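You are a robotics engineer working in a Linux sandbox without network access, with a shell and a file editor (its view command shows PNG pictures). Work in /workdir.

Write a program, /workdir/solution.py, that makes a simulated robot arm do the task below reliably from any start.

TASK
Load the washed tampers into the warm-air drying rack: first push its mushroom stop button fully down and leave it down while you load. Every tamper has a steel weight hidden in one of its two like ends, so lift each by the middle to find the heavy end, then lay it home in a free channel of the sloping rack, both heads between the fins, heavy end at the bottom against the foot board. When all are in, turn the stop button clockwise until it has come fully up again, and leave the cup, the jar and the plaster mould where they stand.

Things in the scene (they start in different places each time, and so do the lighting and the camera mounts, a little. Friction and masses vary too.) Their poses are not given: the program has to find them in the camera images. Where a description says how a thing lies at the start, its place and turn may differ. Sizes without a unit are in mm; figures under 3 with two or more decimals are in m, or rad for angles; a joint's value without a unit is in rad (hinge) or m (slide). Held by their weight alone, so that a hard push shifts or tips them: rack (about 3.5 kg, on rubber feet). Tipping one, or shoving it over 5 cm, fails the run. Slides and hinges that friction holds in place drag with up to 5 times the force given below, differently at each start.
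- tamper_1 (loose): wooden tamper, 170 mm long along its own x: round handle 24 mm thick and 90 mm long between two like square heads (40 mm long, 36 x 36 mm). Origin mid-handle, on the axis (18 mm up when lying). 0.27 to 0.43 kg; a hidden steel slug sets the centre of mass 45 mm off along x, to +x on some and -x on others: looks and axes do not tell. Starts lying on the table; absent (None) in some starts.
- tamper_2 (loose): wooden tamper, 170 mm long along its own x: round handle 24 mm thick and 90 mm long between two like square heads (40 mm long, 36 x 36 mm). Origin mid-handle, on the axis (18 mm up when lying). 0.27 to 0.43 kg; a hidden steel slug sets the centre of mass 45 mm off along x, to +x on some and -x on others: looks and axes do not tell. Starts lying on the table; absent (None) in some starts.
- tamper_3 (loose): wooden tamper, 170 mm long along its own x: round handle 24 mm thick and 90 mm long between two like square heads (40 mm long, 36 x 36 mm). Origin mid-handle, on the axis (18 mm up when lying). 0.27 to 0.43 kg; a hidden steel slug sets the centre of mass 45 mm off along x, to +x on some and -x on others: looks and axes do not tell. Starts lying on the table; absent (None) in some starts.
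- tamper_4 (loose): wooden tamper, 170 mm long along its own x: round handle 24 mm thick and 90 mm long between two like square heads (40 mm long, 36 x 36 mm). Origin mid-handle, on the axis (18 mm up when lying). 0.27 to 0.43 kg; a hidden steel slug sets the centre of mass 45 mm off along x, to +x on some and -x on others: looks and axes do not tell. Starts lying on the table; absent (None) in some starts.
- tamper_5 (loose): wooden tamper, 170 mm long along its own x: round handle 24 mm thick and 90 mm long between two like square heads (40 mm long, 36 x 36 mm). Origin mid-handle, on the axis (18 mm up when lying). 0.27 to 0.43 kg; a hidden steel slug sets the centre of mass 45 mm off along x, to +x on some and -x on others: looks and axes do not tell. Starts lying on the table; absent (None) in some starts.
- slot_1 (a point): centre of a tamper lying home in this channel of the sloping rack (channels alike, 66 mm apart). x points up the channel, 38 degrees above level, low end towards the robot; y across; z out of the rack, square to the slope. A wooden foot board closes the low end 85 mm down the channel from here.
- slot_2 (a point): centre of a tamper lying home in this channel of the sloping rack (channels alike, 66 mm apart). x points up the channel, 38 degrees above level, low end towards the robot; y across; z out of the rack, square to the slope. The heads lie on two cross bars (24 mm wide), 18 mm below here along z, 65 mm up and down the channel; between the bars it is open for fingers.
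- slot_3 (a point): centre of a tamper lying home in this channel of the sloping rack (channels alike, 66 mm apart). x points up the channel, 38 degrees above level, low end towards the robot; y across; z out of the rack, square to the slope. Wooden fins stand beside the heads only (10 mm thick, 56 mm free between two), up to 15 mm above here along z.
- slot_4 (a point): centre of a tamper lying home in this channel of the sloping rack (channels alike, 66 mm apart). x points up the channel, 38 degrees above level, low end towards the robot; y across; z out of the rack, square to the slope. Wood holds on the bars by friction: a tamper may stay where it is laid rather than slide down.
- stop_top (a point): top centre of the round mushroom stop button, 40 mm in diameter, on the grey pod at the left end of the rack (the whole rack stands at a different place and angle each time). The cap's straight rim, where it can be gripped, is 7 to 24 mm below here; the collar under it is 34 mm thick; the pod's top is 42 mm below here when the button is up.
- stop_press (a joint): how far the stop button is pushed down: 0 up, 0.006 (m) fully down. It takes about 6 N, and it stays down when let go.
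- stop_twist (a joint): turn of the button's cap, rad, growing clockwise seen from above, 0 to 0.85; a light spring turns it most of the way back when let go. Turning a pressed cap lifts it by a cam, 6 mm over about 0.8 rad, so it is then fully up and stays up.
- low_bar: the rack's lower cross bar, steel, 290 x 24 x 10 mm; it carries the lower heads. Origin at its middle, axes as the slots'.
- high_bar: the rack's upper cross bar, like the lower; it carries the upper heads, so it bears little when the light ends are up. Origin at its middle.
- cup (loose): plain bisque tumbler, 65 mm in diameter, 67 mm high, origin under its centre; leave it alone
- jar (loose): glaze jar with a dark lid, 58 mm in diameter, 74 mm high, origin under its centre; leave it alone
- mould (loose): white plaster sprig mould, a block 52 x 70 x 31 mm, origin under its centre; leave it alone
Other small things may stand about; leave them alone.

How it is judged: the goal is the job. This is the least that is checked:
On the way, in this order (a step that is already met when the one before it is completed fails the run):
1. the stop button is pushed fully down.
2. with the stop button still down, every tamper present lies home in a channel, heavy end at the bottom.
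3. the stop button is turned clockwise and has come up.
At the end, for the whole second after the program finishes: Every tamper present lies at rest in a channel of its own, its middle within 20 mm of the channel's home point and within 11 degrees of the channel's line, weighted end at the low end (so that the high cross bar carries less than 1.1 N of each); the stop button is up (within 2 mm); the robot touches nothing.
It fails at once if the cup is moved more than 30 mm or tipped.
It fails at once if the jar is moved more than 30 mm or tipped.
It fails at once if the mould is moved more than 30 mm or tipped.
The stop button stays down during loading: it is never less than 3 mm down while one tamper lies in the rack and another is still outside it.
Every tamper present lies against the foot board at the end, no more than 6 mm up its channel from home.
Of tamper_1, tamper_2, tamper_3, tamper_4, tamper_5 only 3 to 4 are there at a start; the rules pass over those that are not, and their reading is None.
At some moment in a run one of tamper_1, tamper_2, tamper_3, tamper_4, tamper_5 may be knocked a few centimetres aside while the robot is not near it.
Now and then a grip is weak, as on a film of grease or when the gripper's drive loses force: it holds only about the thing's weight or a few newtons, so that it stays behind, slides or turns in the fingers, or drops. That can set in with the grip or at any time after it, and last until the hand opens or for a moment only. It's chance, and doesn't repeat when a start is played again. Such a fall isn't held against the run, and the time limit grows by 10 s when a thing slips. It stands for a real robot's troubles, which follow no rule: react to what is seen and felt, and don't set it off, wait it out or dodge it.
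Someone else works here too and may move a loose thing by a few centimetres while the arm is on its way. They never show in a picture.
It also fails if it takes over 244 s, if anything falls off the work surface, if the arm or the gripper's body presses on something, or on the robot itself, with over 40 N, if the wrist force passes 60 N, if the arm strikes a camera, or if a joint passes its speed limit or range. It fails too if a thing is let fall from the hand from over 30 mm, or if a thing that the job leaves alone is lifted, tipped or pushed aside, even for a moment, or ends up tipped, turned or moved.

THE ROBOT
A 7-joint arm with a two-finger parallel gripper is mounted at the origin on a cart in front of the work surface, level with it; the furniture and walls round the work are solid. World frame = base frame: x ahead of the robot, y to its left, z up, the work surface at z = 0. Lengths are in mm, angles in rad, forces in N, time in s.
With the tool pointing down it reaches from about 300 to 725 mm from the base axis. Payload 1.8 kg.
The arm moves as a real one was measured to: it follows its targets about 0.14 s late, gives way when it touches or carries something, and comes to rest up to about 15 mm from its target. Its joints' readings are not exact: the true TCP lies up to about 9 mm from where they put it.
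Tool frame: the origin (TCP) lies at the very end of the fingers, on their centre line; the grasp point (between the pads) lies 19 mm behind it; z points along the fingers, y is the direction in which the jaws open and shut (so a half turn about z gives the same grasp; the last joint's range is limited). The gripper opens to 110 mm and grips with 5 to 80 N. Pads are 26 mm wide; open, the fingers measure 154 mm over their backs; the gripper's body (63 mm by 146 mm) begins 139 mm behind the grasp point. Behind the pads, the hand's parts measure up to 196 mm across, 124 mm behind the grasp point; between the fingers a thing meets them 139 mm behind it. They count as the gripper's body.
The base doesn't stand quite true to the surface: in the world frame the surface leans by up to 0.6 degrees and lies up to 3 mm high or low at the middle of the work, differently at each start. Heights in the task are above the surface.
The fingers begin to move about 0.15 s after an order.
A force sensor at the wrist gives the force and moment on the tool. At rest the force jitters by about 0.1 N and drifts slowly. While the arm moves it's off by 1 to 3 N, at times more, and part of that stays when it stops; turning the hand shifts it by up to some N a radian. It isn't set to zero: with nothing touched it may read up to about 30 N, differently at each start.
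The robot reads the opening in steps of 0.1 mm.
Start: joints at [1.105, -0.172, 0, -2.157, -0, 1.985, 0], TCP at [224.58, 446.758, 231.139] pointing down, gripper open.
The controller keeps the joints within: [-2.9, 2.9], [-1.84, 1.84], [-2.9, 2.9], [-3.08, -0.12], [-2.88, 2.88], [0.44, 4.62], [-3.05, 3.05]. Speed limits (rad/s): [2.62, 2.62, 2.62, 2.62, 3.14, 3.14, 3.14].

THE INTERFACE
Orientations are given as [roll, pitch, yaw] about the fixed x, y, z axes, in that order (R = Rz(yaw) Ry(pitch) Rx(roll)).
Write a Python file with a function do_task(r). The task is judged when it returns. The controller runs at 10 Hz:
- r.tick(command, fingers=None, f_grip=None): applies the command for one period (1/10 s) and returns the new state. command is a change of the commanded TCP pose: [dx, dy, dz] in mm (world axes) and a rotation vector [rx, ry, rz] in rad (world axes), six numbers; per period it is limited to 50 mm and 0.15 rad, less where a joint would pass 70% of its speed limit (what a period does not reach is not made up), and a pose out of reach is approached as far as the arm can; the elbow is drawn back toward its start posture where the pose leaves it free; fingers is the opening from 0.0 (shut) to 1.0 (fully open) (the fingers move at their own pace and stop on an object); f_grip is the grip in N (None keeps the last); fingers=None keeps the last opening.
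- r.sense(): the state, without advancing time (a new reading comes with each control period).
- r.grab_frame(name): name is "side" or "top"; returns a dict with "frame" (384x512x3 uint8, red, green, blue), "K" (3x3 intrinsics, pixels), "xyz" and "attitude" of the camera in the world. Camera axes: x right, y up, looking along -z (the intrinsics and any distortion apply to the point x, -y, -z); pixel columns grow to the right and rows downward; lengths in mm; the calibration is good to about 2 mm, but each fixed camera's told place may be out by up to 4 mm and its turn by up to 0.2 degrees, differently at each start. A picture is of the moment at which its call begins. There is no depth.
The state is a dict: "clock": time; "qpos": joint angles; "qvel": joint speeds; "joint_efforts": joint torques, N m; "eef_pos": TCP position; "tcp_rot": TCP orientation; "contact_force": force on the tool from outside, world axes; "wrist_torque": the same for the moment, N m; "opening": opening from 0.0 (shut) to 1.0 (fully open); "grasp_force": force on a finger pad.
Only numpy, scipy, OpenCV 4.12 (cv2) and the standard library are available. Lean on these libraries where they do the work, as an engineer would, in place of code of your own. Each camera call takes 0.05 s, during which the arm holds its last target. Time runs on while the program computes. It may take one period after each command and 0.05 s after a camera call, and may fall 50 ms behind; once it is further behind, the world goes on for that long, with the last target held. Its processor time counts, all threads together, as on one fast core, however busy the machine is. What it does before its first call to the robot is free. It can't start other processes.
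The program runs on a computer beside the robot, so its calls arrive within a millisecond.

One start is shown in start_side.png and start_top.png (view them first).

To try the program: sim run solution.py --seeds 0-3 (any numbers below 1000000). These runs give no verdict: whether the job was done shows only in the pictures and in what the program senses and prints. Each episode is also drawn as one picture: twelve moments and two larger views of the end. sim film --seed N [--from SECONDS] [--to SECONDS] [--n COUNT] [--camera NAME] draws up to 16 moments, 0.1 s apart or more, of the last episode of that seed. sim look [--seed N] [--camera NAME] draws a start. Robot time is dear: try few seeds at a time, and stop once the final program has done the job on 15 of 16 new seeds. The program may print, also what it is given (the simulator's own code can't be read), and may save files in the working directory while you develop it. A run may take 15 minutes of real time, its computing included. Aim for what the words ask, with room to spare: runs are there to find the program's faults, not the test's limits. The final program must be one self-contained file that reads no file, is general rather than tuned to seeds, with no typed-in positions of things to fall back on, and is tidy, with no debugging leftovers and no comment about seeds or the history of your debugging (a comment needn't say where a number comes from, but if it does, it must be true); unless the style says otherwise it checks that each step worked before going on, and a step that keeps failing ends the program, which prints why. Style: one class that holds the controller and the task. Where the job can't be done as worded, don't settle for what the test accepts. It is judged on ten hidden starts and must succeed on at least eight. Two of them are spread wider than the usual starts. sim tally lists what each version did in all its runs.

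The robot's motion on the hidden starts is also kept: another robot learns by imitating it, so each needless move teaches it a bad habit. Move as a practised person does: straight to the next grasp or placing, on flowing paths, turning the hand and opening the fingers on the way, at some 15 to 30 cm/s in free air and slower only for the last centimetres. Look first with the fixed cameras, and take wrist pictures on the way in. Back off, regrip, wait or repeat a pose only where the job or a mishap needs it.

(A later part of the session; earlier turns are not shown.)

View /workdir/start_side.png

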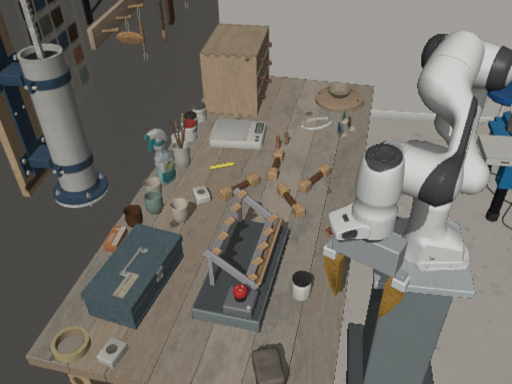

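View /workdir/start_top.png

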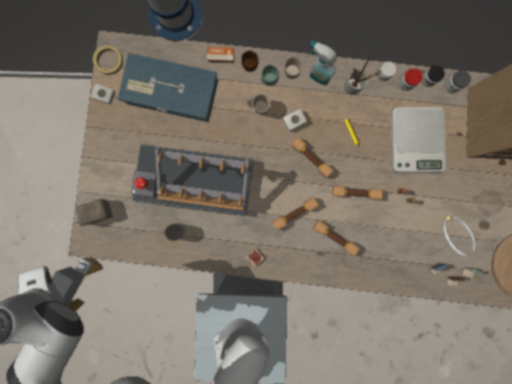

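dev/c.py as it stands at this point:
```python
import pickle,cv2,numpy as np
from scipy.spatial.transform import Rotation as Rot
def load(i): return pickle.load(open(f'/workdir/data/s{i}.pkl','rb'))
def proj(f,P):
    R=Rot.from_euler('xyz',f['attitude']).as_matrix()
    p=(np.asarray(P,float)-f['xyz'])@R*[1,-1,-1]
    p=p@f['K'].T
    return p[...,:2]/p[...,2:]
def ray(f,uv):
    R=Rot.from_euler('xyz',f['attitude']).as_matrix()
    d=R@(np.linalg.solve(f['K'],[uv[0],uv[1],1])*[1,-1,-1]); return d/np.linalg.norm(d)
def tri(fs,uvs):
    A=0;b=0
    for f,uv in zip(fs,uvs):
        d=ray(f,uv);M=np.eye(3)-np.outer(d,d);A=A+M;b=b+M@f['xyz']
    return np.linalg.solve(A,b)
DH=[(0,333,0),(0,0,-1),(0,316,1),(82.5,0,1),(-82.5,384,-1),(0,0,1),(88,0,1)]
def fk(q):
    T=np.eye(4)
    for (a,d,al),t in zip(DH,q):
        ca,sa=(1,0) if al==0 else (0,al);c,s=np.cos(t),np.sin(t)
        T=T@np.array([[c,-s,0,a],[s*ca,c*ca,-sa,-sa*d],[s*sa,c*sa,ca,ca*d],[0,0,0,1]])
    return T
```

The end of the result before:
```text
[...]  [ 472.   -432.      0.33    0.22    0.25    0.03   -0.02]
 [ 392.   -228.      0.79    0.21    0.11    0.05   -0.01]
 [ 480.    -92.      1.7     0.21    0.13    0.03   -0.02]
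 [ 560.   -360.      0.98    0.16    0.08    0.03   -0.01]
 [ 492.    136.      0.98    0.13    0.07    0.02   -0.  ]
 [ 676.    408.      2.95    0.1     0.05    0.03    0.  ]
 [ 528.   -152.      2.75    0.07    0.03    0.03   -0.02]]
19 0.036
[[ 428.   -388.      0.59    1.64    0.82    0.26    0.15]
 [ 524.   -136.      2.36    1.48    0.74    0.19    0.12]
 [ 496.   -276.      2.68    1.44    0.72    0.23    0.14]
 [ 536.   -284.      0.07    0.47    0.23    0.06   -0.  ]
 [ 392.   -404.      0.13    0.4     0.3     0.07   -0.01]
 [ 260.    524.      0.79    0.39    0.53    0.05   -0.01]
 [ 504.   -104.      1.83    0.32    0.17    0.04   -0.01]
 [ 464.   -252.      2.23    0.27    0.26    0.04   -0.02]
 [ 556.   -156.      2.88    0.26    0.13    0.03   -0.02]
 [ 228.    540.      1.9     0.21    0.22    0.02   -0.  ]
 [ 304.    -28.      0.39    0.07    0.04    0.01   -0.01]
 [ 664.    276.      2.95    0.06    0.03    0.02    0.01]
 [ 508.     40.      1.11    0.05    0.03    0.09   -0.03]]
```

```bash
cd /workdir; cat > dev/exp1.py <<'E'
import pickle,numpy as np
from scipy.spatial.transform import Rotation as Rot
RY=26.9/150;RO=np.array([572.7,146.5,0])
def rot(p): return Rot.from_euler('z',RY)*Rot.from_euler('y',-p[3])*Rot.from_euler('z',p[4])*Rot.from_euler('x',np.pi)
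def do_task(r):
    s=r.sense();log=[];fr=[]
    cur=np.r_[s['eef_pos'],0,s['tcp_rot'][2]-RY]
    def tick(p,fing=None,f=None,tag=''):
        nonlocal cur,s
        s=r.tick(np.r_[p[:3]-cur[:3],(rot(p)*rot(cur).inv()).as_rotvec()],fing,f);cur=np.array(p,float)
        log.append(dict(s,cmd=cur.copy(),tag=tag,erot=(Rot.from_euler('xyz',s['tcp_rot'])*rot(cur).inv()).as_rotvec()))
    def go(p,T,fing=None,f=None,tag='',hold=0):
        a=cur.copy();n=int(T*10)
        for k in range(1,n+1):
            u=k/n;tick(a+(np.array(p)-a)*(3*u*u-2*u**3),fing,f,tag)
        for k in range(hold):tick(cur,tag=tag+'h')
    def snap(): fr.append((len(log),s,r.grab_frame('top'),r.grab_frame('side')))
    def guard(d,v,F,n,tag):
        f0=s['contact_force'].copy()
        for k in range(n):
            tick(cur+np.r_[d*v,0,0],tag=tag)
            if -(s['contact_force']-f0)@d>F:break
        for k in range(4):tick(cur,tag=tag+'h')
    Rr=Rot.from_euler('z',RY).as_matrix();S=Rr@Rot.from_euler('y',-np.radians(38)).as_matrix()
    b=RO+Rr@[-35.7,200,124];Z=np.array([0,0,1.])
    try:
        snap()
        go(np.r_[b+40*Z,0,0.3],2,0,tag='tobutton',hold=8);snap()
        guard(-Z,2.5,16,40,'press');snap()
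        go(np.r_[b+120*Z,0,0.3],1,.6,tag='up');snap()
        go([520,-100,260,0,-.3],2.2,tag='over')
        go([464,-228,90,0,1.24-np.pi-RY+np.pi],1.8,tag='hover',hold=5);snap()
        go(cur-[0,0,65,0,0],1,tag='down',hold=2);snap()
        guard(-Z,2,5,30,'touch')
        go(cur+[0,0,8,0,0],.3,tag='off')
        for k in range(10):tick(cur,0,60,'close')
        snap()
        go(cur+[0,0,80,0,0],1,tag='lift',hold=6);snap()
        go(cur+[0,0,150,0,0],1,tag='lift2')
        home=RO+[0,0,134]+S[:,1]*33
        go(np.r_[home+S[:,2]*60+S[:,0]*10,np.radians(38),-np.pi],4,tag='carry',hold=8);snap()
        go(np.r_[home+S[:,2]*30+S[:,0]*10,np.radians(38),-np.pi],.6,tag='near',hold=2);snap()
        guard(-S[:,2],2.5,6,30,'seat');snap()
        guard(-S[:,0],2,7,25,'slide');snap()
        for k in range(8):tick(cur,.42,None,'open')
        go(cur+np.r_[S[:,2]*90,0,0],1,tag='out',hold=3);snap()
    finally: pickle.dump((log,fr),open('data/exp1.pkl','wb'))
E
sim run dev/exp1.py --seeds 1; cd dev; python3 -c "
from c import *
np.set_printoptions(suppress=True,precision=1,linewidth=250,floatmode='fixed')
log,fr=pickle.load(open('../data/exp1.pkl','rb'));f0=log[0]['contact_force'];t0=log[0]['wrist_torque']
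for l in log: print('%.1f'%l['clock'],l['tag'],l['eef_pos'].round().astype(int),l['eef_pos']-l['cmd'][:3],(l['erot']*1e3).round().astype(int),l['contact_force']-f0,((l['wrist_torque']-t0)*1e3).round().astype(int),'%.1f %.0f'%(l['opening']*110,l['grasp_force']))
print(log[-1]['qpos'].round(2).tolist())
"
```

```text
seed 1: ran (32.8 s)
  peaks (forces smoothed over 0.04 s; joint_speed as a share of its limit): {'wrist_N': 17.9, 'joint_speed': 0.49}
seed 1 drawn, picture: /workdir/pics/film_21_1.png
1 run
0.2 tobutton [225 447 231] [-1.9  0.7  0.5] [0 0 4] [0.0 0.0 0.0] [0 0 0] 110.0 0
0.3 tobutton [226 446 231] [-6.7  2.5  1.9] [ 0  1 15] [-0.4  0.3  0.3] [14 39  2] 100.9 0
0.4 tobutton [229 445 231] [-12.8   4.6   3.7] [ 0  2 29] [-0.3  0.2  0.9] [30 55  0] 64.7 0
0.5 tobutton [235 441 229] [-18.7   6.0   5.4] [-1  4 41] [-0.7  1.4  1.0] [25 82  4] 23.6 0
0.6 tobutton [245 437 227] [-23.0   7.3   6.8] [ 0  7 52] [-0.6  0.7  0.4] [22 58  4] 2.9 0
0.7 tobutton [259 431 224] [-25.9   8.3   7.5] [ 1  8 59] [ 0.1  0.3 -1.0] [20 33  5] 0.5 0
0.8 tobutton [275 425 220] [-28.2   8.7   7.5] [ 3  9 66] [-0.5 -0.5  0.6] [17  4 -7] 0.5 0
0.9 tobutton [292 417 214] [-30.2   8.5   6.9] [ 5 10 72] [-0.2  0.6  0.2] [ 15 -12   4] 0.5 0
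1.0 tobutton [311 408 208] [-32.2   7.6   5.8] [ 6 10 77] [-0.0 -0.5  1.4] [  1 -15  -5] 0.5 0
1.1 tobutton [330 398 202] [-33.9   6.4   5.0] [ 6 10 80] [-1.9  0.0 -0.1] [-20 -13 -12] 0.5 0
1.2 tobutton [350 389 197] [-34.6   5.6   5.0] [ 6  8 82] [-0.2 -0.1 -0.8] [-11 -11 -10] 0.5 0
1.3 tobutton [370 380 193] [-34.2   4.7   5.3] [ 5  6 82] [-0.8 -0.1  2.0] [ -2 -28 -11] 0.5 0
1.4 tobutton [391 371 188] [-33.0   3.6   5.5] [ 3  3 81] [ 1.0  0.6 -0.5] [  3 -37 -13] 0.5 0
1.5 tobutton [411 363 184] [-31.0   2.0   5.2] [-1 -1 79] [-0.1 -0.3 -0.2] [ 12 -35 -11] 0.5 0
1.6 tobutton [430 354 179] [-28.3   0.1   4.7] [-6 -4 76] [-1.0  2.0 -1.5] [  9 -50 -11] 0.5 0
1.7 tobutton [448 347 175] [-25.5  -1.4   3.8] [-9 -5 70] [-1.0 -0.9 -0.5] [ 19 -48  -7] 0.5 0
1.8 tobutton [463 341 171] [-22.4  -2.6   2.8] [-11  -4  63] [-0.8  0.8  1.6] [ 22 -69  -8] 0.5 0
1.9 tobutton [476 336 167] [-18.6  -3.8   1.5] [-12  -4  55] [0.6 0.3 1.2] [ 28 -67 -23] 0.5 0
2.0 tobutton [486 333 165] [-13.8  -5.1   0.1] [-12  -4  45] [ 0.2 -0.1 -0.5] [ 34 -72 -14] 0.5 0
2.1 tobutton [494 330 162] [-8.1 -6.7 -1.6] [-13  -5  34] [ 0.3 -0.1 -0.0] [ 37 -82  -8] 0.5 0
2.2 tobuttonh [499 329 161] [-3.4 -8.0 -2.8] [-14  -6  25] [ 0.7  0.2 -0.7] [ 31 -71 -10] 0.5 0
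2.3 tobuttonh [500 329 161] [-1.6 -7.9 -3.3] [-14  -6  21] [0.5 0.1 0.0] [ 40 -49  -9] 0.5 0
2.4 tobuttonh [500 330 161] [-1.7 -6.8 -3.1] [-13  -6  20] [-0.2 -0.3  0.6] [ 67 -14 -17] 0.5 0
2.5 tobuttonh [500 331 161] [-2.1 -5.6 -2.8] [-12  -6  20] [-0.1  0.2  0.2] [ 74  -7 -11] 0.5 0
2.6 tobuttonh [499 332 161] [-2.4 -4.9 -2.8] [-11  -6  20] [-0.4  0.1 -0.0] [73 -2 -2] 0.5 0
2.7 tobuttonh [499 332 161] [-2.6 -4.6 -2.8] [-10  -5  19] [-0.3 -0.1  0.2] [ 59  -2 -13] 0.5 0
2.8 tobuttonh [499 332 161] [-2.6 -4.5 -2.9] [-9 -5 19] [-0.3 -0.1  0.1] [ 52 -10 -10] 0.5 0
2.9 tobuttonh [499 332 161] [-2.6 -4.5 -3.0] [-8 -4 19] [-0.3 -0.1 -0.1] [ 46 -15 -18] 0.5 0
3.1 press [499 333 161] [-2.7 -4.3 -0.5] [-7 -3 18] [-0.5 -0.1  0.2] [ 50 -14 -10] 0.5 0
3.2 press [499 333 161] [-3.0 -4.1  1.6] [-7 -2 18] [0.1 0.0 0.0] [ 45 -22 -15] 0.5 0
3.3 press [499 333 160] [-3.3 -4.1  3.0] [-8 -1 18] [-0.5 -0.2  0.1] [ 38 -11 -16] 0.5 0
3.4 press [499 333 158] [-3.3 -3.9  3.6] [-8  1 18] [-0.1 -0.4  0.6] [ 53 -20 -18] 0.5 0
3.5 press [499 333 155] [-2.9 -3.5  3.7] [-8  2 18] [-0.4  0.1  0.0] [ 58 -22 -12] 0.5 0
3.6 press [500 334 153] [-2.3 -3.1  3.6] [-8  2 18] [-0.1 -0.1 -0.7] [ 51 -21 -14] 0.5 0
3.7 press [500 334 150] [-1.8 -2.7  3.6] [-8  2 18] [-0.3 -0.4 -0.3] [ 53 -30  -9] 0.5 0
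3.8 press [501 335 148] [-1.3 -2.3  3.8] [-8  3 17] [ 0.3 -0.1  0.1] [ 54 -26  -9] 0.5 0
3.9 press [501 335 146] [-0.7 -1.8  4.0] [-8  3 17] [-0.7  0.0  0.1] [ 47 -38  -6] 0.5 0
4.0 press [502 335 143] [-0.3 -1.5  4.3] [-8  3 17] [-0.4  0.1 -0.1] [ 50 -39 -11] 0.5 0
4.1 press [502 336 141] [-0.1 -1.2  4.4] [-7  3 17] [-0.5  0.1 -0.1] [ 54 -34 -12] 0.5 0
4.2 press [502 336 138] [-0.0 -1.0  4.4] [-7  3 17] [-0.3 -0.4  0.2] [ 46 -32 -16] 0.5 0
4.3 press [502 336 136] [-0.1 -1.0  4.3] [-7  4 17] [0.0 0.1 0.1] [ 47 -29 -14] 0.5 0
4.4 press [502 336 133] [-0.1 -0.9  4.3] [-6  4 17] [-0.4  0.1  0.8] [ 53 -37 -20] 0.5 0
4.5 press [502 336 131] [-0.2 -0.8  4.3] [-6  4 17] [-0.1  0.2  0.7] [ 49 -30 -18] 0.5 0
4.6 press [502 336 128] [-0.3 -0.7  4.4] [-6  4 16] [ 0.4 -0.3  0.6] [ 47 -32 -17] 0.5 0
4.7 press [502 336 127] [-0.1 -0.5  5.4] [-5  4 16] [-1.8 -1.7  6.0] [-417  492  -14] 0.5 3
4.8 press [502 336 127] [-0.1 -0.6  7.9] [-5  4 16] [-1.5 -0.9  6.1] [-325  474  -15] 0.5 3
4.9 press [502 336 127] [-0.1 -0.5 10.4] [-4  5 16] [-1.8 -1.3  6.6] [-396  476  -15] 0.5 3
5.0 press [502 336 127] [-0.1 -0.5 12.8] [-4  5 16] [-2.1 -1.8  8.0] [-479  622  -13] 0.5 4
5.1 press [502 336 127] [-0.0 -0.4 15.1] [-3  5 15] [-2.4 -1.6  9.2] [-611  751  -22] 0.5 5
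5.2 press [502 337 126] [-0.0 -0.4 17.5] [-2  5 15] [-2.8 -2.1 11.1] [-715  897  -15] 0.5 5
5.3 press [502 337 126] [ 0.0 -0.4 19.8] [-2  5 15] [-2.9 -2.5 12.0] [-781  971  -19] 0.5 6
5.4 press [502 337 126] [-0.0 -0.4 21.6] [-1  4 15] [-3.0 -2.6 11.8] [-774  927  -24] 0.5 6
5.5 press [502 337 124] [-0.1 -0.4 22.7] [ 0  3 14] [-2.7 -2.6 12.0] [-744  858  -22] 0.5 6
5.6 press [502 337 123] [-0.1 -0.4 23.6] [ 2  2 14] [-2.6 -1.8 11.6] [-718  790  -11] 0.5 6
5.7 press [502 337 121] [-0.1 -0.4 24.5] [ 3  0 14] [-2.5 -2.2 11.6] [-685  737  -15] 0.5 6
5.8 press [502 337 120] [-0.0 -0.3 26.0] [ 4 -1 14] [-3.3 -2.9 17.0] [-999 1168  -18] 0.5 8
5.9 pressh [502 337 120] [-0.0 -0.3 25.9] [ 5 -1 14] [-3.6 -3.0 17.1] [-999 1191  -23] 0.5 8
6.0 pressh [502 337 120] [-0.0 -0.3 25.9] [ 5  0 14] [-4.0 -3.4 17.2] [-1024  1178   -14] 0.5 8
6.1 pressh [502 337 120] [-0.1 -0.3 25.9] [ 5  0 13] [-3.7 -3.1 17.6] [-1027  1175   -25] 0.5 9
6.2 pressh [502 337 120] [-0.1 -0.3 25.9] [ 5  0 13] [-3.7 -3.0 17.6] [-1044  1172   -12] 0.5 9
6.4 up [502 337 120] [-0.1 -0.3 21.7] [ 6  0 13] [-3.7 -3.3 17.7] [-1050  1170   -18] 0.5 9
6.5 up [502 337 120] [ 0.3  0.1 10.8] [ 7 -1 13] [-1.0 -1.1 10.6] [-121  317  -24] 9.5 5
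6.6 up [502 339 121] [ 0.0  1.9 -5.9] [ 9 -2 14] [-0.2  0.4 -0.4] [ 46  18 -22] 45.7 0
6.7 up [501 339 121] [ -1.2   2.5 -25.5] [ 7  1 14] [-1.3 -1.3 -0.8] [ 19   8 -19] 63.5 0
6.8 up [500 340 129] [ -1.4   2.6 -40.4] [ 4  7 14] [-1.2  0.6 -3.6] [ 22 -16 -21] 65.7 0
6.9 up [501 340 145] [ -0.4   3.2 -45.8] [ 3 10 14] [-0.0 -0.2 -2.1] [ 43 -60 -18] 65.9 0
7.0 up [503 341 169] [  0.6   4.0 -42.7] [ 5 10 14] [-0.7 -0.3 -0.6] [ 42 -77 -13] 66.1 0
7.1 up [503 341 194] [  0.8   4.5 -34.3] [ 9  8 14] [-0.7  0.9  1.1] [ 21 -68 -10] 66.1 0
7.2 up [502 341 216] [  0.3   4.5 -23.6] [12  6 14] [-1.3  0.7  0.3] [  4 -34 -14] 66.1 0
7.3 up [502 341 232] [ -0.1   4.5 -11.9] [15  3 14] [-0.5 -1.5  0.7] [-10 -15 -14] 66.1 0
7.5 over [502 342 241] [-0.0  7.3 -2.8] [17  2 17] [-0.2  0.2  0.1] [ 43 -49 -15] 66.1 0
7.6 over [502 340 241] [-0.2 13.3 -3.3] [15  3 24] [-0.5  0.5 -0.3] [ 47   6 -13] 66.1 0
7.7 over [504 336 241] [ 1.1 21.4 -4.0] [14  4 33] [-0.8  0.1  0.6] [ 83   8 -18] 66.1 0
7.8 over [507 329 240] [ 3.7 29.8 -5.4] [12  6 42] [-1.2  0.6  1.7] [142 -35 -10] 66.1 0
7.9 over [510 315 239] [ 6.1 35.9 -7.1] [ 9  9 48] [-0.6  1.0  0.4] [144 -60  -8] 66.1 0
8.0 over [513 297 239] [ 7.8 39.6 -7.8] [ 6 12 50] [-1.1  1.6  0.7] [120 -64 -17] 66.1 0
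8.1 over [515 274 240] [ 8.7 41.8 -7.4] [ 3 14 51] [-1.5  1.2  0.7] [103 -76 -22] 66.1 0
8.2 over [516 249 242] [ 8.9 43.0 -6.4] [ 2 15 49] [ 0.0  2.6 -1.1] [ 89 -68 -14] 66.1 0
8.3 over [517 221 245] [ 8.5 43.6 -5.3] [ 0 17 46] [-1.8  2.4  1.7] [ 81 -79 -10] 66.1 0
8.4 over [518 192 246] [ 7.8 43.8 -4.5] [-1 18 44] [ 0.9 -0.1  1.2] [ 73 -69 -15] 66.1 0
8.5 over [518 162 248] [ 7.1 43.6 -4.1] [-1 18 43] [-0.2  0.2 -0.7] [ 65 -72 -14] 66.1 0
8.6 over [519 132 249] [ 6.5 42.9 -4.0] [ 0 18 43] [-1.5  2.1 -1.2] [ 50 -83 -16] 66.1 0
8.7 over [519 101 250] [ 5.8 41.7 -4.2] [ 1 18 42] [-0.1 -0.2 -1.3] [ 40 -78 -16] 66.1 0
8.8 over [520  71 251] [ 5.2 39.9 -4.3] [ 2 18 40] [ 0.2 -1.1 -0.3] [ 28 -78 -12] 66.1 0
8.9 over [520  42 252] [ 4.8 37.8 -4.4] [ 3 17 38] [-1.6 -1.2 -2.0] [ 13 -85 -14] 66.1 0
9.0 over [521  15 253] [ 4.5 35.3 -4.4] [ 5 15 35] [-0.9 -1.1 -0.9] [  1 -80  -5] 66.1 0
9.1 over [521 -10 253] [ 3.7 32.3 -4.9] [ 6 14 31] [-0.6 -1.2 -0.1] [-22 -99 -10] 66.1 0
9.2 over [520 -33 253] [ 2.0 28.9 -5.8] [ 8 14 26] [ 0.6 -0.0  1.3] [-24 -92  -8] 66.1 0
9.3 over [519 -53 253] [ 0.1 25.1 -6.5] [ 9 13 20] [0.3 0.3 0.3] [-53 -79 -10] 66.1 0
9.4 over [518 -69 253] [-1.8 20.6 -6.8] [10 11 13] [-1.2 -0.1 -1.0] [-62 -76  -9] 66.1 0
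9.5 over [517 -82 253] [-3.4 15.4 -6.5] [10 10  6] [-1.0 -0.6 -0.8] [-68 -61  -4] 66.1 0
9.6 over [516 -91 255] [-4.0  9.3 -5.5] [10  7 -3] [-1.1  0.1  0.6] [-60 -59  -2] 66.1 0
9.7 hover [516 -96 255] [-3.8  5.6 -3.2] [ 10   6 -19] [-0.3 -0.6  0.7] [-56 -75  -2] 66.1 0
9.8 hover [515 -97 255] [-2.6  7.0  1.2] [  9   6 -44] [-0.8 -0.4  1.1] [ 20 -53 -11] 66.1 0
9.9 hover [516 -99 255] [-0.2 10.5  7.7] [  8   5 -70] [-0.7  0.2  0.5] [ 91 -63  -4] 66.1 0
10.0 hover [ 516 -103  252] [ 2.9 13.5 13.5] [  7   3 -94] [0.4 1.1 0.8] [ 95 -85 -11] 66.1 0
10.1 hover [ 515 -109  245] [ 5.3 15.3 17.1] [   6    2 -116] [1.4 0.4 0.8] [ 77 -90 -11] 66.1 0
10.2 hover [ 512 -117  235] [ 6.7 16.1 18.8] [   5    3 -134] [-0.2  0.7  2.5] [ 49 -72 -14] 66.1 0
10.3 hover [ 509 -126  222] [ 7.4 16.8 19.5] [   5    3 -148] [ 2.3 -1.7  0.9] [ 31 -60  -7] 66.1 0
10.4 hover [ 504 -136  209] [ 7.8 17.3 20.0] [   4    4 -159] [ 0.5 -0.0 -0.3] [ 38 -51  -7] 66.1 0
10.5 hover [ 500 -147  195] [ 7.9 17.4 20.2] [   3    5 -165] [ 1.2 -0.5 -0.5] [ 23 -52  -3] 66.1 0
10.6 hover [ 495 -158  181] [ 7.6 16.9 20.3] [   1    5 -167] [ 2.0 -0.1 -0.1] [  6 -38 -13] 66.1 0
10.7 hover [ 490 -169  167] [ 7.0 15.9 20.0] [  -1    5 -165] [-0.4 -0.8  1.5] [ -3 -39  -5] 66.1 0
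10.8 hover [ 485 -180  153] [ 6.0 14.5 19.3] [  -4    6 -159] [-1.6  1.9 -0.6] [-18 -38  -8] 66.1 0
10.9 hover [ 479 -191  140] [ 4.9 12.7 18.0] [  -8    7 -148] [0.0 0.7 1.4] [-23 -38  -1] 66.1 0
11.0 hover [ 475 -201  128] [ 3.6 10.8 16.3] [ -11    9 -134] [-0.2 -1.7  0.7] [-38 -26  -7] 66.1 0
11.1 hover [ 471 -209  117] [ 2.5  9.1 14.0] [ -11   10 -116] [-0.5 -0.4  0.8] [-35 -36   6] 66.1 0
11.2 hover [ 467 -217  107] [ 1.2  6.9 11.2] [-11  11 -95] [-0.2  0.4  0.6] [-41 -43   3] 66.1 0
11.3 hover [ 464 -223   99] [-0.3  3.9  7.8] [-11  12 -71] [-0.6  0.9  0.1] [-71 -40  10] 66.1 0
11.4 hover [ 462 -227   94] [-1.9  0.7  3.9] [-11  13 -42] [ 0.7 -0.5 -1.4] [-80 -35   3] 66.1 0
11.5 hoverh [ 461 -229   91] [-2.8 -1.4  1.1] [-11  15 -21] [ 0.1 -0.4 -0.5] [-83 -41   9] 66.1 0
11.6 hoverh [ 461 -229   90] [-2.7 -1.4  0.4] [-11  15 -12] [-0.1  0.2  0.0] [-50 -54  11] 66.1 0
11.7 hoverh [ 462 -229   90] [-2.1 -0.5  0.3] [-11  14  -8] [ 0.1 -0.1 -0.2] [-37 -73  12] 66.1 0
11.8 hoverh [ 462 -228   90] [-1.7  0.3  0.3] [-11  14  -6] [0.4 0.2 0.1] [-21 -75   8] 66.1 0
11.9 hoverh [ 463 -227   90] [-1.5  0.6  0.2] [-10  14  -6] [0.2 0.3 0.3] [-31 -67   6] 66.1 0
12.1 down [ 462 -228   90] [-1.5  0.5  2.0] [-10  14  -6] [ 0.5  0.1 -0.2] [-41 -61   9] 66.1 0
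12.2 down [ 463 -228   90] [-1.2  0.3  6.8] [-10  13  -5] [0.4 0.3 0.5] [-44 -64   5] 66.1 0
12.3 down [ 463 -228   88] [-0.9  0.0 12.2] [-11  10  -5] [0.7 0.2 1.2] [-38 -69   9] 66.1 0
12.4 down [ 463 -228   83] [-0.7  0.0 16.1] [-12   9  -4] [ 0.6 -0.4  1.5] [-35 -50   7] 66.1 0
12.5 down [ 463 -228   75] [-0.9  0.2 17.8] [-12   8  -4] [-0.4  0.3  1.8] [-33 -55  11] 66.1 0
12.6 down [ 463 -228   65] [-1.1  0.4 17.6] [-12   8  -4] [0.3 0.7 0.9] [-26 -50  11] 66.1 0
12.7 down [ 463 -228   55] [-1.4  0.5 15.9] [-12   9  -4] [-0.1 -0.1  1.9] [-20 -46   5] 66.1 0
12.8 down [ 462 -228   45] [-1.5  0.5 13.1] [-12  11  -4] [ 0.6 -0.2  0.2] [-31 -52   5] 66.1 0
12.9 down [ 462 -228   36] [-1.7  0.4  9.3] [-12  12  -3] [1.8 0.4 0.0] [-34 -54   1] 66.1 0
13.0 down [ 462 -228   30] [-1.7  0.3  4.6] [-12  14  -3] [ 0.3 -0.7  0.4] [-33 -69   3] 66.1 0
13.1 downh [ 462 -228   26] [-1.9  0.2  0.8] [-12  15  -3] [ 0.2  0.5 -0.1] [-39 -70   6] 66.1 0
13.2 downh [ 462 -228   25] [-1.9  0.3 -0.4] [-11  16  -3] [ 0.2 -0.1  0.1] [-32 -67  12] 66.1 0
13.4 touch [ 462 -228   25] [-1.5  0.3  1.6] [-10  14  -4] [0.3 0.0 0.3] [-31 -63   8] 66.1 0
13.5 touch [ 463 -228   25] [-1.2  0.3  3.6] [-10  13  -4] [0.1 0.1 0.4] [-31 -62   8] 66.1 0
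13.6 touch [ 463 -228   24] [-0.8  0.4  5.2] [-10  12  -4] [ 0.3 -0.1  0.4] [-39 -70  13] 66.1 0
13.7 touch [ 463 -228   23] [-0.5  0.4  6.0] [-10  11  -4] [ 0.2 -0.0 -0.2] [-34 -61   8] 66.1 0
13.8 touch [ 463 -228   21] [-0.5  0.5  6.0] [-10  11  -4] [ 0.6 -0.3  0.0] [-48 -63  10] 66.1 0
13.9 touch [ 463 -227   19] [-0.6  0.5  5.7] [-9 11 -4] [0.6 0.1 0.2] [-33 -55  11] 66.1 0
14.0 touch [ 463 -227   16] [-0.7  0.6  5.3] [-9 12 -4] [ 0.4 -0.1  0.3] [-39 -52   6] 66.1 0
14.1 touch [ 463 -227   14] [-0.6  0.6  5.1] [-9 12 -4] [0.2 0.4 0.4] [-40 -57  10] 66.1 0
14.2 touch [ 463 -227   12] [-0.5  0.6  5.1] [-9 12 -4] [0.7 0.1 0.8] [-35 -64   9] 66.1 0
14.3 touch [ 464 -227   10] [-0.5  0.6  5.1] [-8 11 -4] [0.4 0.1 0.3] [-38 -59   7] 66.1 0
14.4 touch [ 464 -227    8] [-0.4  0.7  5.2] [-8 11 -4] [0.4 0.2 0.6] [-60 -81  13] 66.1 0
14.5 touch [ 464 -228    7] [0.1 0.4 5.5] [-9 10 -4] [ 0.3  0.5 -0.1] [-105 -133   21] 66.1 0
14.6 touch [ 465 -228    5] [0.7 0.2 6.0] [-9  8 -4] [0.5 0.4 2.1] [-47   0  16] 65.9 1
14.7 touch [ 465 -228    5] [0.8 0.1 7.6] [-9  8 -4] [-0.7  0.7  5.3] [ 81 307   4] 65.9 3
14.8 touchh [ 465 -228    5] [0.8 0.2 7.6] [-8  8 -5] [-1.2  0.7  5.6] [ 71 376  11] 65.9 3
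14.9 touchh [ 465 -228    5] [0.8 0.2 7.5] [-7  7 -5] [-1.2  0.7  5.8] [ 59 405  16] 65.9 3
15.0 touchh [ 465 -228    5] [0.8 0.2 7.5] [-7  7 -5] [-1.2  0.4  6.2] [ 53 435  17] 65.9 3
15.1 touchh [ 465 -228    4] [0.8 0.2 7.5] [-6  7 -6] [-1.4  0.2  6.6] [ 47 467  26] 65.9 3
15.2 off [ 465 -228    4] [0.8 0.2 5.4] [-6  7 -6] [-1.4  0.3  6.7] [ 24 475  36] 65.9 3
15.3 off [ 465 -228    4] [0.8 0.2 1.5] [-5  7 -6] [-1.7  0.5  6.8] [ -1 461  33] 65.9 3
15.4 off [ 465 -228    5] [ 0.9  0.2 -0.4] [-5  6 -7] [-1.4  0.4  5.6] [ 22 522  19] 65.9 3
15.5 close [ 465 -228    5] [ 0.9  0.2 -0.4] [-5  6 -7] [-1.5  0.3  5.3] [ 15 524  19] 65.9 3
15.6 close [ 466 -228    5] [ 1.9 -0.1 -0.2] [-6  3 -7] [ 1.2 -0.8  2.0] [-235 -452   13] 56.9 1
15.7 close [ 467 -228    5] [ 2.9  0.3 -0.0] [-6  1 -5] [-0.9  0.7  3.6] [ 152 -304  593] 21.2 57
15.8 close [ 467 -227    5] [ 3.1  0.6 -0.0] [-6  0 -4] [0.9 0.2 3.2] [ -11 -170  -26] 20.4 59
15.9 close [ 467 -227    5] [ 3.1  0.6 -0.1] [-5  0 -5] [ 0.5 -0.1  4.1] [-137  -71  -20] 20.4 59
16.0 close [ 467 -227    5] [ 3.1  0.6 -0.1] [-5  0 -5] [ 0.3 -0.2  4.5] [-115  -34   -8] 20.4 59
16.1 close [ 467 -227    5] [ 3.1  0.6 -0.1] [-4  0 -5] [ 0.3 -0.1  4.8] [-143  -19   -1] 20.4 59
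16.2 close [ 467 -227    5] [ 3.1  0.6 -0.1] [-4  0 -5] [-0.0 -0.1  4.6] [-162  -15    7] 20.4 59
16.3 close [ 467 -227    5] [ 3.1  0.6 -0.1] [-4  0 -6] [ 0.1 -0.1  4.6] [-175   -3   13] 20.4 59
16.4 close [ 467 -227    5] [ 3.1  0.6 -0.1] [-4  0 -6] [ 0.3 -0.4  4.6] [-196   -1   10] 20.4 59
16.6 lift [ 467 -227    5] [ 3.1  0.6 -2.3] [-3 -1 -6] [ 0.3 -0.4  3.5] [-249  -52   33] 20.4 59
16.7 lift [ 467 -227    5] [ 3.2  0.6 -8.3] [-3 -1 -6] [ 0.5 -0.6  0.6] [-343 -214   36] 20.4 59
16.8 lift [ 467 -227    5] [  3.1   0.7 -17.0] [-3 -1 -6] [ 0.5 -0.5 -1.9] [-268 -165   48] 20.4 59
16.9 lift [ 466 -226    7] [  2.2   1.6 -26.0] [ 0  2 -6] [ 1.0 -0.4 -4.2] [  -5 -168   19] 20.4 59
17.0 lift [ 464 -225   12] [  0.2   3.4 -32.9] [ 5  9 -6] [ 0.1  0.3 -4.2] [122 -63   0] 20.4 59
17.1 lift [ 464 -223   21] [ -0.4   4.6 -35.9] [ 8 13 -5] [ 0.0  0.6 -4.9] [ 119 -106    1] 20.4 59
17.2 lift [ 464 -223   33] [  0.3   5.0 -34.7] [10 12 -5] [ 0.1  0.6 -5.3] [  97 -136    5] 20.4 59
17.3 lift [ 465 -223   46] [  1.2   5.0 -30.6] [11  9 -5] [ 0.8 -0.4 -4.1] [  74 -153    0] 20.4 59
17.4 lift [ 466 -223   58] [  1.8   5.1 -24.8] [12  6 -5] [ 0.4 -0.8 -4.1] [  74 -139    4] 20.4 59
17.5 lift [ 466 -223   67] [  1.9   5.3 -18.3] [12  4 -5] [ 0.7  0.3 -3.5] [  67 -117    5] 20.4 59
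17.6 lifth [ 466 -223   71] [  1.7   5.5 -13.5] [12  2 -6] [ 0.0  0.2 -2.9] [ 82 -90   7] 20.4 59
17.7 lifth [ 466 -222   73] [  1.5   5.6 -12.3] [12  2 -6] [ 0.5  0.4 -3.8] [  73 -101    8] 20.4 59
17.8 lifth [ 465 -222   73] [  1.3   5.8 -12.4] [12  2 -6] [ 0.1  0.3 -4.2] [ 80 -89   5] 20.4 59
17.9 lifth [ 465 -222   73] [  1.2   5.9 -12.4] [13  3 -6] [ 0.4  0.3 -4.2] [  75 -105    1] 20.4 59
18.0 lifth [ 465 -222   73] [  1.2   5.9 -12.4] [13  3 -6] [ 0.4  0.3 -3.7] [  77 -101    5] 20.4 59
18.1 lifth [ 465 -222   73] [  1.2   5.9 -12.5] [13  3 -6] [ 0.5  0.2 -3.9] [  69 -103    1] 20.4 59
18.3 lift2 [ 465 -222   73] [  1.1   6.0 -16.7] [13  3 -6] [ 0.5  0.3 -4.0] [  67 -123    5] 20.4 59
18.4 lift2 [ 465 -222   73] [  0.6   6.3 -27.5] [14  5 -6] [ 0.8 -0.1 -5.0] [  71 -109    6] 20.4 59
18.5 lift2 [ 464 -221   78] [ -0.0   6.8 -39.6] [17 10 -5] [-0.4  0.3 -4.8] [  81 -105    3] 20.4 59
18.6 lift2 [ 464 -221   89] [  0.3   7.1 -48.3] [20 13 -5] [-0.5  0.2 -5.5] [  59 -120    0] 20.4 59
18.7 lift2 [ 466 -221  108] [  1.5   7.1 -51.9] [22 14 -4] [ 0.7 -1.1 -4.6] [  45 -159   10] 20.4 59
18.8 lift2 [ 467 -221  132] [  2.7   6.9 -50.6] [23 12 -3] [ 0.5  0.3 -3.8] [  28 -168    0] 20.4 59
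18.9 lift2 [ 467 -221  157] [  3.3   6.9 -45.9] [23  8 -2] [ 0.5 -0.9 -2.5] [  28 -152    6] 20.4 59
19.0 lift2 [ 467 -221  181] [  3.3   7.0 -38.9] [23  4 -1] [-0.3  0.7 -4.1] [  34 -121    4] 20.4 59
19.1 lift2 [ 467 -221  201] [  3.0   7.2 -30.2] [22  1 -1] [ 0.1  0.4 -3.3] [ 40 -95   8] 20.4 59
19.2 lift2 [ 467 -221  215] [  2.8   7.2 -19.8] [21 -2  0] [-0.5 -0.4 -2.4] [ 44 -69  -4] 20.4 59
19.3 carry [ 467 -221  223] [  2.9   6.4 -12.1] [20 -3  8] [ 0.3 -0.2 -3.0] [ 49 -68  10] 20.4 59
19.4 carry [ 467 -221  224] [  2.8   4.1 -10.4] [19  0 30] [ 0.5 -0.3 -4.3] [ 32 -22   3] 20.4 59
19.5 carry [ 467 -220  224] [  2.1   1.1 -10.0] [18  6 53] [ 0.1  0.1 -3.6] [ 21 -53   4] 20.4 59
19.6 carry [ 468 -219  224] [ 1.9 -2.2 -9.5] [16 14 74] [-0.0 -0.6 -3.2] [-13 -97   6] 20.4 59
19.7 carry [ 469 -216  223] [ 1.5 -5.2 -9.5] [13 25 93] [-0.6 -1.3 -3.1] [ 11 -75  -4] 20.4 59
19.8 carry [ 470 -212  222] [  1.5  -8.5 -10.1] [  9  35 112] [ 1.6 -1.5 -3.6] [  12 -109  -11] 20.4 59
19.9 carry [ 472 -207  220] [  1.9 -12.0 -10.9] [  2  43 130] [-0.0 -0.2 -4.0] [-25 -91  -3] 20.4 59
20.0 carry [ 474 -200  219] [  2.2 -14.2 -11.2] [ -3  47 146] [-0.3 -0.7 -3.7] [ -6 -80  -4] 20.4 59
20.1 carry [ 476 -192  218] [  2.4 -15.4 -11.1] [ -7  49 160] [-0.6  0.3 -4.8] [  2 -35 -15] 20.4 59
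20.2 carry [ 478 -181  217] [  2.5 -16.2 -10.6] [-10  50 174] [-0.2  1.3 -2.9] [ -7   7 -12] 20.4 59
20.3 carry [ 480 -170  216] [  2.4 -16.8 -10.1] [-14  50 186] [-0.5 -0.7 -4.4] [-23  67 -19] 20.4 59
20.4 carry [ 482 -158  215] [  2.4 -17.2  -9.7] [-19  51 196] [-1.1 -0.9 -4.5] [-37 115 -22] 20.4 59
20.5 carry [ 485 -146  214] [  2.3 -17.5  -9.6] [-24  51 206] [ 0.2  0.2 -4.4] [-56 178 -24] 20.4 59
20.6 carry [ 487 -133  212] [  2.2 -17.7  -9.5] [-29  51 215] [-1.6 -1.5 -4.9] [-82 240 -31] 20.4 59
20.7 carry [ 490 -119  210] [  2.1 -17.8  -9.5] [-35  51 222] [ 1.1 -0.3 -2.9] [-109  304  -21] 20.4 59
20.8 carry [ 492 -104  209] [  1.9 -17.7  -9.5] [-40  51 228] [-1.2 -1.4 -4.3] [-137  389  -27] 20.4 59
20.9 carry [494 -90 207] [  1.6 -17.7  -9.6] [-47  50 234] [-2.3 -3.3 -4.8] [-162  451  -12] 20.4 59
21.0 carry [497 -75 205] [  1.2 -17.7  -9.7] [-54  51 241] [-1.3  1.3 -3.8] [-198  528  -13] 20.4 59
21.1 carry [499 -60 203] [  0.6 -17.9  -9.8] [-62  51 248] [-0.8  0.3 -4.0] [-224  607   -5] 20.4 59
21.2 carry [501 -45 201] [ -0.0 -18.3 -10.0] [-71  52 256] [-2.3  1.1 -5.8] [-250  686    4] 20.4 59
21.3 carry [503 -31 199] [ -0.6 -19.0 -10.3] [-80  52 262] [-0.3 -0.0 -4.0] [-296  769   11] 20.4 59
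21.4 carry [505 -17 197] [ -1.2 -19.5 -10.6] [-89  53 268] [-2.6 -1.3 -3.6] [-343  853   10] 20.4 59
21.5 carry [508  -2 195] [ -1.6 -19.5 -10.9] [-98  53 273] [-2.2 -0.1 -5.5] [-381  942   24] 20.4 59
21.6 carry [510  13 193] [ -1.9 -18.9 -11.2] [-105   52  276] [-3.5 -0.8 -4.3] [-409 1027   42] 20.4 59
21.7 carry [512  29 191] [ -2.3 -18.0 -11.6] [-111   51  276] [-0.7  0.4 -2.7] [-436 1112   54] 20.4 59
21.8 carry [515  43 189] [ -2.7 -17.1 -11.9] [-115   50  272] [-0.4  1.7 -3.0] [-462 1212   60] 20.4 59
21.9 carry [517  58 187] [ -3.1 -16.3 -12.3] [-118   48  266] [-3.1 -0.5 -3.8] [-486 1303   63] 20.4 59
22.0 carry [519  71 185] [ -3.5 -15.5 -12.8] [-119   46  258] [-1.6  1.0 -5.0] [-515 1390   73] 20.4 59
22.1 carry [520  84 183] [ -4.0 -14.9 -12.9] [-121   44  248] [-0.3  2.1 -4.0] [-529 1485   81] 20.4 59
22.2 carry [522  96 182] [ -4.9 -14.5 -12.7] [-122   42  238] [-0.5  1.4 -3.7] [-539 1567   93] 20.4 59
22.3 carry [523 108 182] [ -5.8 -14.2 -11.9] [-122   39  226] [ 0.4  1.2 -3.7] [-543 1660   93] 20.4 59
22.4 carry [524 118 182] [ -6.9 -14.1 -10.8] [-122   36  213] [-0.9  2.0 -4.1] [-538 1734   98] 20.4 59
22.5 carry [524 127 182] [ -8.0 -14.0  -9.4] [-121   32  199] [-1.9  0.5 -3.4] [-539 1819  101] 20.4 59
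22.6 carry [525 136 182] [ -8.9 -13.8  -8.0] [-119   28  185] [-0.2  2.2 -2.9] [-525 1884  105] 20.4 59
22.7 carry [526 143 182] [ -9.3 -13.1  -7.4] [-115   25  170] [-1.2 -0.3 -3.3] [-527 1934  108] 20.4 59
22.8 carry [527 151 181] [ -9.3 -12.0  -7.4] [-108   24  155] [-1.2  2.0 -3.6] [-516 1990  105] 20.4 59
22.9 carry [528 157 180] [ -9.0 -10.7  -7.9] [-99  23 140] [ 0.2  1.4 -3.4] [-514 2020  104] 20.4 59
23.0 carry [529 162 179] [-8.5 -9.1 -8.6] [-86  23 124] [-0.0  1.8 -3.1] [-508 2060  116] 20.4 59
23.1 carry [530 166 178] [-8.0 -7.2 -9.4] [-71  23 106] [-1.2  2.0 -5.3] [-523 2077  111] 20.4 59
23.2 carry [531 169 177] [ -7.6  -4.9 -10.0] [-54  23  87] [ 0.3  1.4 -3.9] [-541 2086   91] 20.4 59
23.3 carryh [531 171 177] [ -7.4  -2.9 -10.7] [-44  23  74] [-0.3  1.7 -3.5] [-524 2105  109] 20.4 59
23.4 carryh [531 172 176] [ -7.4  -2.0 -11.0] [-40  23  68] [-0.5  1.2 -3.8] [-525 2114  122] 20.4 59
23.5 carryh [531 172 176] [ -7.3  -2.0 -11.0] [-39  24  65] [-0.6  1.2 -3.9] [-539 2100  101] 20.4 59
23.6 carryh [531 171 177] [ -7.2  -2.5 -10.9] [-38  24  64] [-0.4  1.2 -3.6] [-556 2096   89] 20.4 59
23.7 carryh [531 171 177] [ -7.1  -2.9 -10.8] [-38  24  63] [-0.4  1.4 -4.0] [-551 2097   82] 20.4 59
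23.8 carryh [531 171 177] [ -7.1  -3.1 -10.9] [-38  24  63] [-0.3  1.2 -3.7] [-548 2097   88] 20.4 59
23.9 carryh [531 171 176] [ -7.1  -3.2 -11.0] [-38  24  62] [-0.3  1.1 -3.6] [-548 2097   96] 20.4 59
24.0 carryh [531 171 176] [ -7.2  -3.1 -11.0] [-38  25  62] [-0.3  1.7 -3.7] [-542 2087   94] 20.4 59
24.2 near [531 171 176] [-8.6 -3.3 -9.5] [-38  25  62] [-0.6  1.2 -3.3] [-543 2114   98] 20.4 59
24.3 near [532 171 176] [-11.2  -3.9  -5.5] [-39  23  62] [-0.1  0.8 -3.0] [-561 2096   68] 20.4 59
24.4 near [533 171 174] [-14.0  -4.0  -1.5] [-40  20  63] [-0.5  1.0 -3.6] [-538 2068   92] 20.4 59
24.5 near [535 172 170] [-16.6  -3.7   0.3] [-40  18  64] [ 0.7  1.0 -3.3] [-516 2053  105] 20.4 59
24.6 near [537 173 164] [-18.3  -3.6  -1.8] [-41  18  65] [-1.1  1.4 -3.7] [-497 2088  115] 20.4 59
24.7 near [538 173 156] [-18.5  -4.1  -7.6] [-43  21  64] [-0.4  2.3 -4.4] [-534 2146   98] 20.4 59
24.8 nearh [539 173 150] [-17.5  -4.5 -13.4] [-43  26  64] [-0.1  1.6 -5.0] [-557 2167   87] 20.4 59
24.9 nearh [540 173 148] [-16.4  -4.5 -16.1] [-41  29  64] [-0.1  1.3 -4.7] [-563 2144   82] 20.4 59
25.1 seat [542 173 149] [-16.1  -3.9 -13.2] [-39  27  64] [ 0.0  1.2 -3.4] [-539 2073  102] 20.4 59
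25.2 seat [543 174 149] [-16.8  -3.7 -10.9] [-40  25  64] [-0.3  1.3 -3.5] [-521 2075  105] 20.4 59
25.3 seat [543 174 148] [-17.5  -3.9  -9.7] [-42  23  64] [-0.4  1.5 -3.3] [-519 2081   97] 20.4 59
25.4 seat [544 174 147] [-18.0  -4.2  -9.4] [-44  23  63] [-0.7  1.3 -3.3] [-522 2099   91] 20.4 59
25.5 seat [546 174 144] [-18.3  -4.6  -9.6] [-45  23  63] [-1.2  1.0 -3.8] [-497 2130  117] 20.4 59
25.6 seat [547 174 143] [-18.2  -4.9  -9.4] [-46  22  63] [-3.1  0.8 -1.7] [-465 2180  177] 20.4 59
25.7 seat [549 174 142] [-18.1  -5.1  -8.4] [-48  19  63] [-3.8  0.3 -1.0] [-429 2205  215] 20.4 59
25.8 seat [550 174 141] [-18.2  -5.3  -7.2] [-51  16  63] [-5.1  0.6 -0.4] [-421 2222  237] 20.4 59
25.9 seath [552 174 140] [-17.0  -5.2  -8.0] [-53  14  62] [-11.5   0.1   5.8] [-375 2934  350] 20.4 60
26.0 seath [552 174 139] [-16.5  -5.2  -9.1] [-52  15  61] [-1.3  1.4 -3.1] [-510 2118   62] 20.3 60
26.1 seath [552 174 137] [-16.1  -5.3 -11.1] [-49  19  60] [-0.1  1.3 -3.6] [-500 2114   94] 20.3 60
26.2 seath [553 174 136] [-15.6  -5.2 -12.5] [-46  23  59] [-0.3  1.5 -3.9] [-523 2112   81] 20.3 60
26.4 slide [553 175 135] [-13.6  -4.4 -12.0] [-43  25  58] [-0.3  1.4 -3.6] [-519 2084   90] 20.3 60
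26.5 slide [553 175 135] [-12.0  -4.1 -10.8] [-43  25  58] [-0.6  1.3 -3.7] [-547 2106   83] 20.3 60
26.6 slide [553 175 135] [-10.4  -3.7  -9.6] [-42  24  58] [-0.7  1.2 -3.4] [-576 2121   67] 20.3 60
26.7 slide [554 175 135] [-8.6 -3.3 -8.6] [-42  24  58] [-1.1  0.9 -3.0] [-624 2153   43] 20.3 60
26.8 slide [554 175 134] [-6.9 -3.0 -7.5] [-41  23  58] [-1.5  1.0 -2.1] [-510 2151   96] 20.3 60
26.9 slide [554 175 134] [-5.2 -2.8 -6.4] [-40  21  58] [-1.2  1.6 -1.4] [-475 2071  130] 20.3 60
27.0 slide [554 175 134] [-3.9 -2.6 -5.2] [-40  19  58] [-1.0  1.2 -1.1] [-508 2023   98] 20.3 60
27.1 slide [553 174 134] [-3.2 -2.6 -4.4] [-40  18  58] [-1.4  1.0 -1.3] [-520 2027   93] 20.3 60
27.2 slide [551 174 133] [-3.1 -2.8 -4.2] [-41  17  58] [-1.2  1.1 -1.0] [-532 2033   85] 20.3 60
27.3 slide [550 174 132] [-3.0 -2.9 -4.0] [-42  16  59] [-1.4  1.2 -1.0] [-534 2032   85] 20.3 60
27.4 slide [549 173 131] [-2.9 -2.9 -3.8] [-43  16  60] [-1.3  1.5 -0.8] [-531 2016   87] 20.3 60
27.5 slide [547 173 130] [-2.8 -2.9 -3.5] [-43  15  60] [-1.6  1.0 -0.6] [-536 2010   72] 20.3 60
27.6 slide [546 173 129] [-2.6 -3.0 -3.3] [-44  14  61] [-1.2  1.3 -0.7] [-531 1990   85] 20.3 60
27.7 slide [544 172 128] [-2.3 -3.0 -2.9] [-44  13  61] [-1.3  1.0 -0.3] [-518 1981   82] 20.3 60
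27.8 slide [543 172 127] [-2.1 -2.9 -2.6] [-45  13  62] [-1.9  0.9 -0.5] [-521 1967   85] 20.3 60
27.9 slide [542 172 126] [-1.9 -2.9 -2.3] [-45  12  63] [-1.6  1.1 -0.3] [-514 1950   87] 20.3 60
28.0 slide [540 172 125] [-1.7 -3.0 -2.0] [-46  11  63] [-1.6  0.9  0.1] [-524 1953   85] 20.3 60
28.1 slide [539 171 124] [-1.4 -3.0 -1.7] [-46  10  64] [-1.3  1.4  0.6] [-518 1924   80] 20.3 60
28.2 slide [538 171 123] [-1.1 -3.0 -1.2] [-47   9  64] [-1.8  1.5  0.4] [-515 1909   84] 20.3 60
28.3 slide [537 171 123] [-0.9 -3.0 -0.8] [-47   8  64] [-1.6  0.9  0.4] [-512 1900   81] 20.3 60
28.4 slide [535 170 122] [-0.7 -3.0 -0.5] [-47   7  64] [-1.8  0.8  0.6] [-515 1882   74] 20.3 60
28.5 slide [534 170 121] [-0.5 -3.1 -0.1] [-47   7  64] [-1.3  1.1  1.2] [-510 1866   81] 20.3 60
28.6 slide [533 170 120] [-0.3 -3.1  0.2] [-47   6  64] [-2.0  0.7  1.2] [-505 1842   90] 20.3 60
28.7 slide [531 169 119] [-0.0 -3.1  0.6] [-47   5  63] [-2.1  0.8  0.7] [-521 1829   73] 20.3 60
28.8 slide [530 169 118] [-0.2 -3.2  0.4] [-47   6  63] [-2.1  1.6  1.0] [-533 1975   77] 20.3 60
28.9 slideh [527 169 116] [-2.3 -3.6 -1.5] [-47   8  63] [-2.4  0.9  0.8] [-546 2012   64] 20.3 60
29.0 slideh [526 168 115] [-3.7 -3.9 -2.7] [-47   9  63] [-2.1  1.2  1.0] [-536 1994   70] 20.3 60
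29.1 slideh [526 168 114] [-4.0 -4.0 -3.0] [-47   9  63] [-2.0  1.3  0.0] [-540 1952   74] 20.3 60
29.2 slideh [526 168 114] [-4.0 -4.0 -3.1] [-47   9  62] [-1.8  1.3  0.4] [-494 1931   90] 20.3 60
29.4 open [526 168 114] [-4.0 -4.0 -3.2] [-47   9  62] [-1.8  1.4  0.2] [-500 1929   88] 20.3 60
29.5 open [526 168 114] [-3.8 -4.0 -2.9] [-47   8  62] [-0.5  1.9 -0.7] [-307 1297  111] 29.4 0
29.6 open [528 168 116] [-2.0 -4.1 -0.8] [-46   1  61] [-1.1  3.5  0.6] [ 452 1623  655] 44.1 2
29.7 open [527 170 117] [-2.4 -2.1 -0.5] [-44   0  63] [-0.2  1.9 -0.2] [-271 1261  142] 46.0 0
29.8 open [528 170 117] [-1.8 -2.4  0.1] [-44  -2  62] [-0.8  1.4  0.1] [-246 1285  155] 46.2 0
29.9 open [528 170 117] [-1.7 -2.6  0.2] [-44  -3  61] [-0.8  2.0  0.0] [-124 1338  249] 46.2 0
30.0 open [528 170 117] [-1.7 -2.6  0.2] [-44  -3  61] [-0.7  2.0 -0.2] [-123 1343  248] 46.2 0
30.1 open [528 170 117] [-1.7 -2.6  0.2] [-44  -3  61] [-1.0  2.0  0.1] [-131 1347  253] 46.2 0
30.2 out [528 170 118] [-0.2 -2.2 -1.7] [-44  -3  61] [-1.0  1.8 -0.3] [-201 1353  195] 46.2 0
30.3 out [528 170 118] [ 4.3 -1.4 -6.3] [-41  -3  60] [-0.3  1.6  0.2] [-320 1293  114] 46.2 0
30.4 out [529 171 120] [ 10.9   0.4 -12.5] [-35  -4  59] [ 0.2  1.8 -0.2] [-340 1205   87] 46.2 0
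30.5 out [527 171 122] [ 16.5   2.3 -20.5] [-30   0  60] [ 0.5  1.0 -0.6] [-371 1228   81] 46.2 0
30.6 out [523 171 126] [ 20.2   4.0 -26.7] [-28   6  63] [ 0.8  1.1 -0.3] [-382 1242   77] 46.2 0
30.7 out [517 172 134] [ 22.3   5.8 -29.0] [-29  10  66] [-0.6  1.1 -0.5] [-373 1230   91] 46.2 0
30.8 out [510 172 146] [ 22.5   7.3 -27.2] [-31  10  69] [-0.6  0.3  1.4] [-360 1203  107] 46.2 0
30.9 out [502 171 158] [ 21.0   7.7 -22.8] [-33   9  71] [-0.3  1.0  1.3] [-349 1202  109] 46.2 0
31.0 out [495 170 169] [ 17.9   6.9 -16.7] [-37   5  71] [-0.5  0.2  0.7] [-343 1208  102] 46.2 0
31.1 out [489 167 178] [13.3  5.1 -9.7] [-40   1  71] [ 0.2  1.5 -0.2] [-343 1225  103] 46.2 0
31.2 outh [484 165 184] [ 9.3  3.0 -4.1] [-43  -4  69] [-0.5  2.1  0.9] [-343 1239   90] 46.2 0
31.3 outh [482 164 186] [ 7.1  1.2 -2.0] [-45  -8  68] [-0.5  1.4  0.7] [-343 1241   91] 46.2 0
31.4 outh [481 162 186] [ 6.2  0.1 -2.5] [-46  -8  67] [-0.5  1.4  0.4] [-329 1265  103] 46.2 0
[0.04, -0.54, 0.47, -2.94, 0.44, 3.08, 2.98]
```

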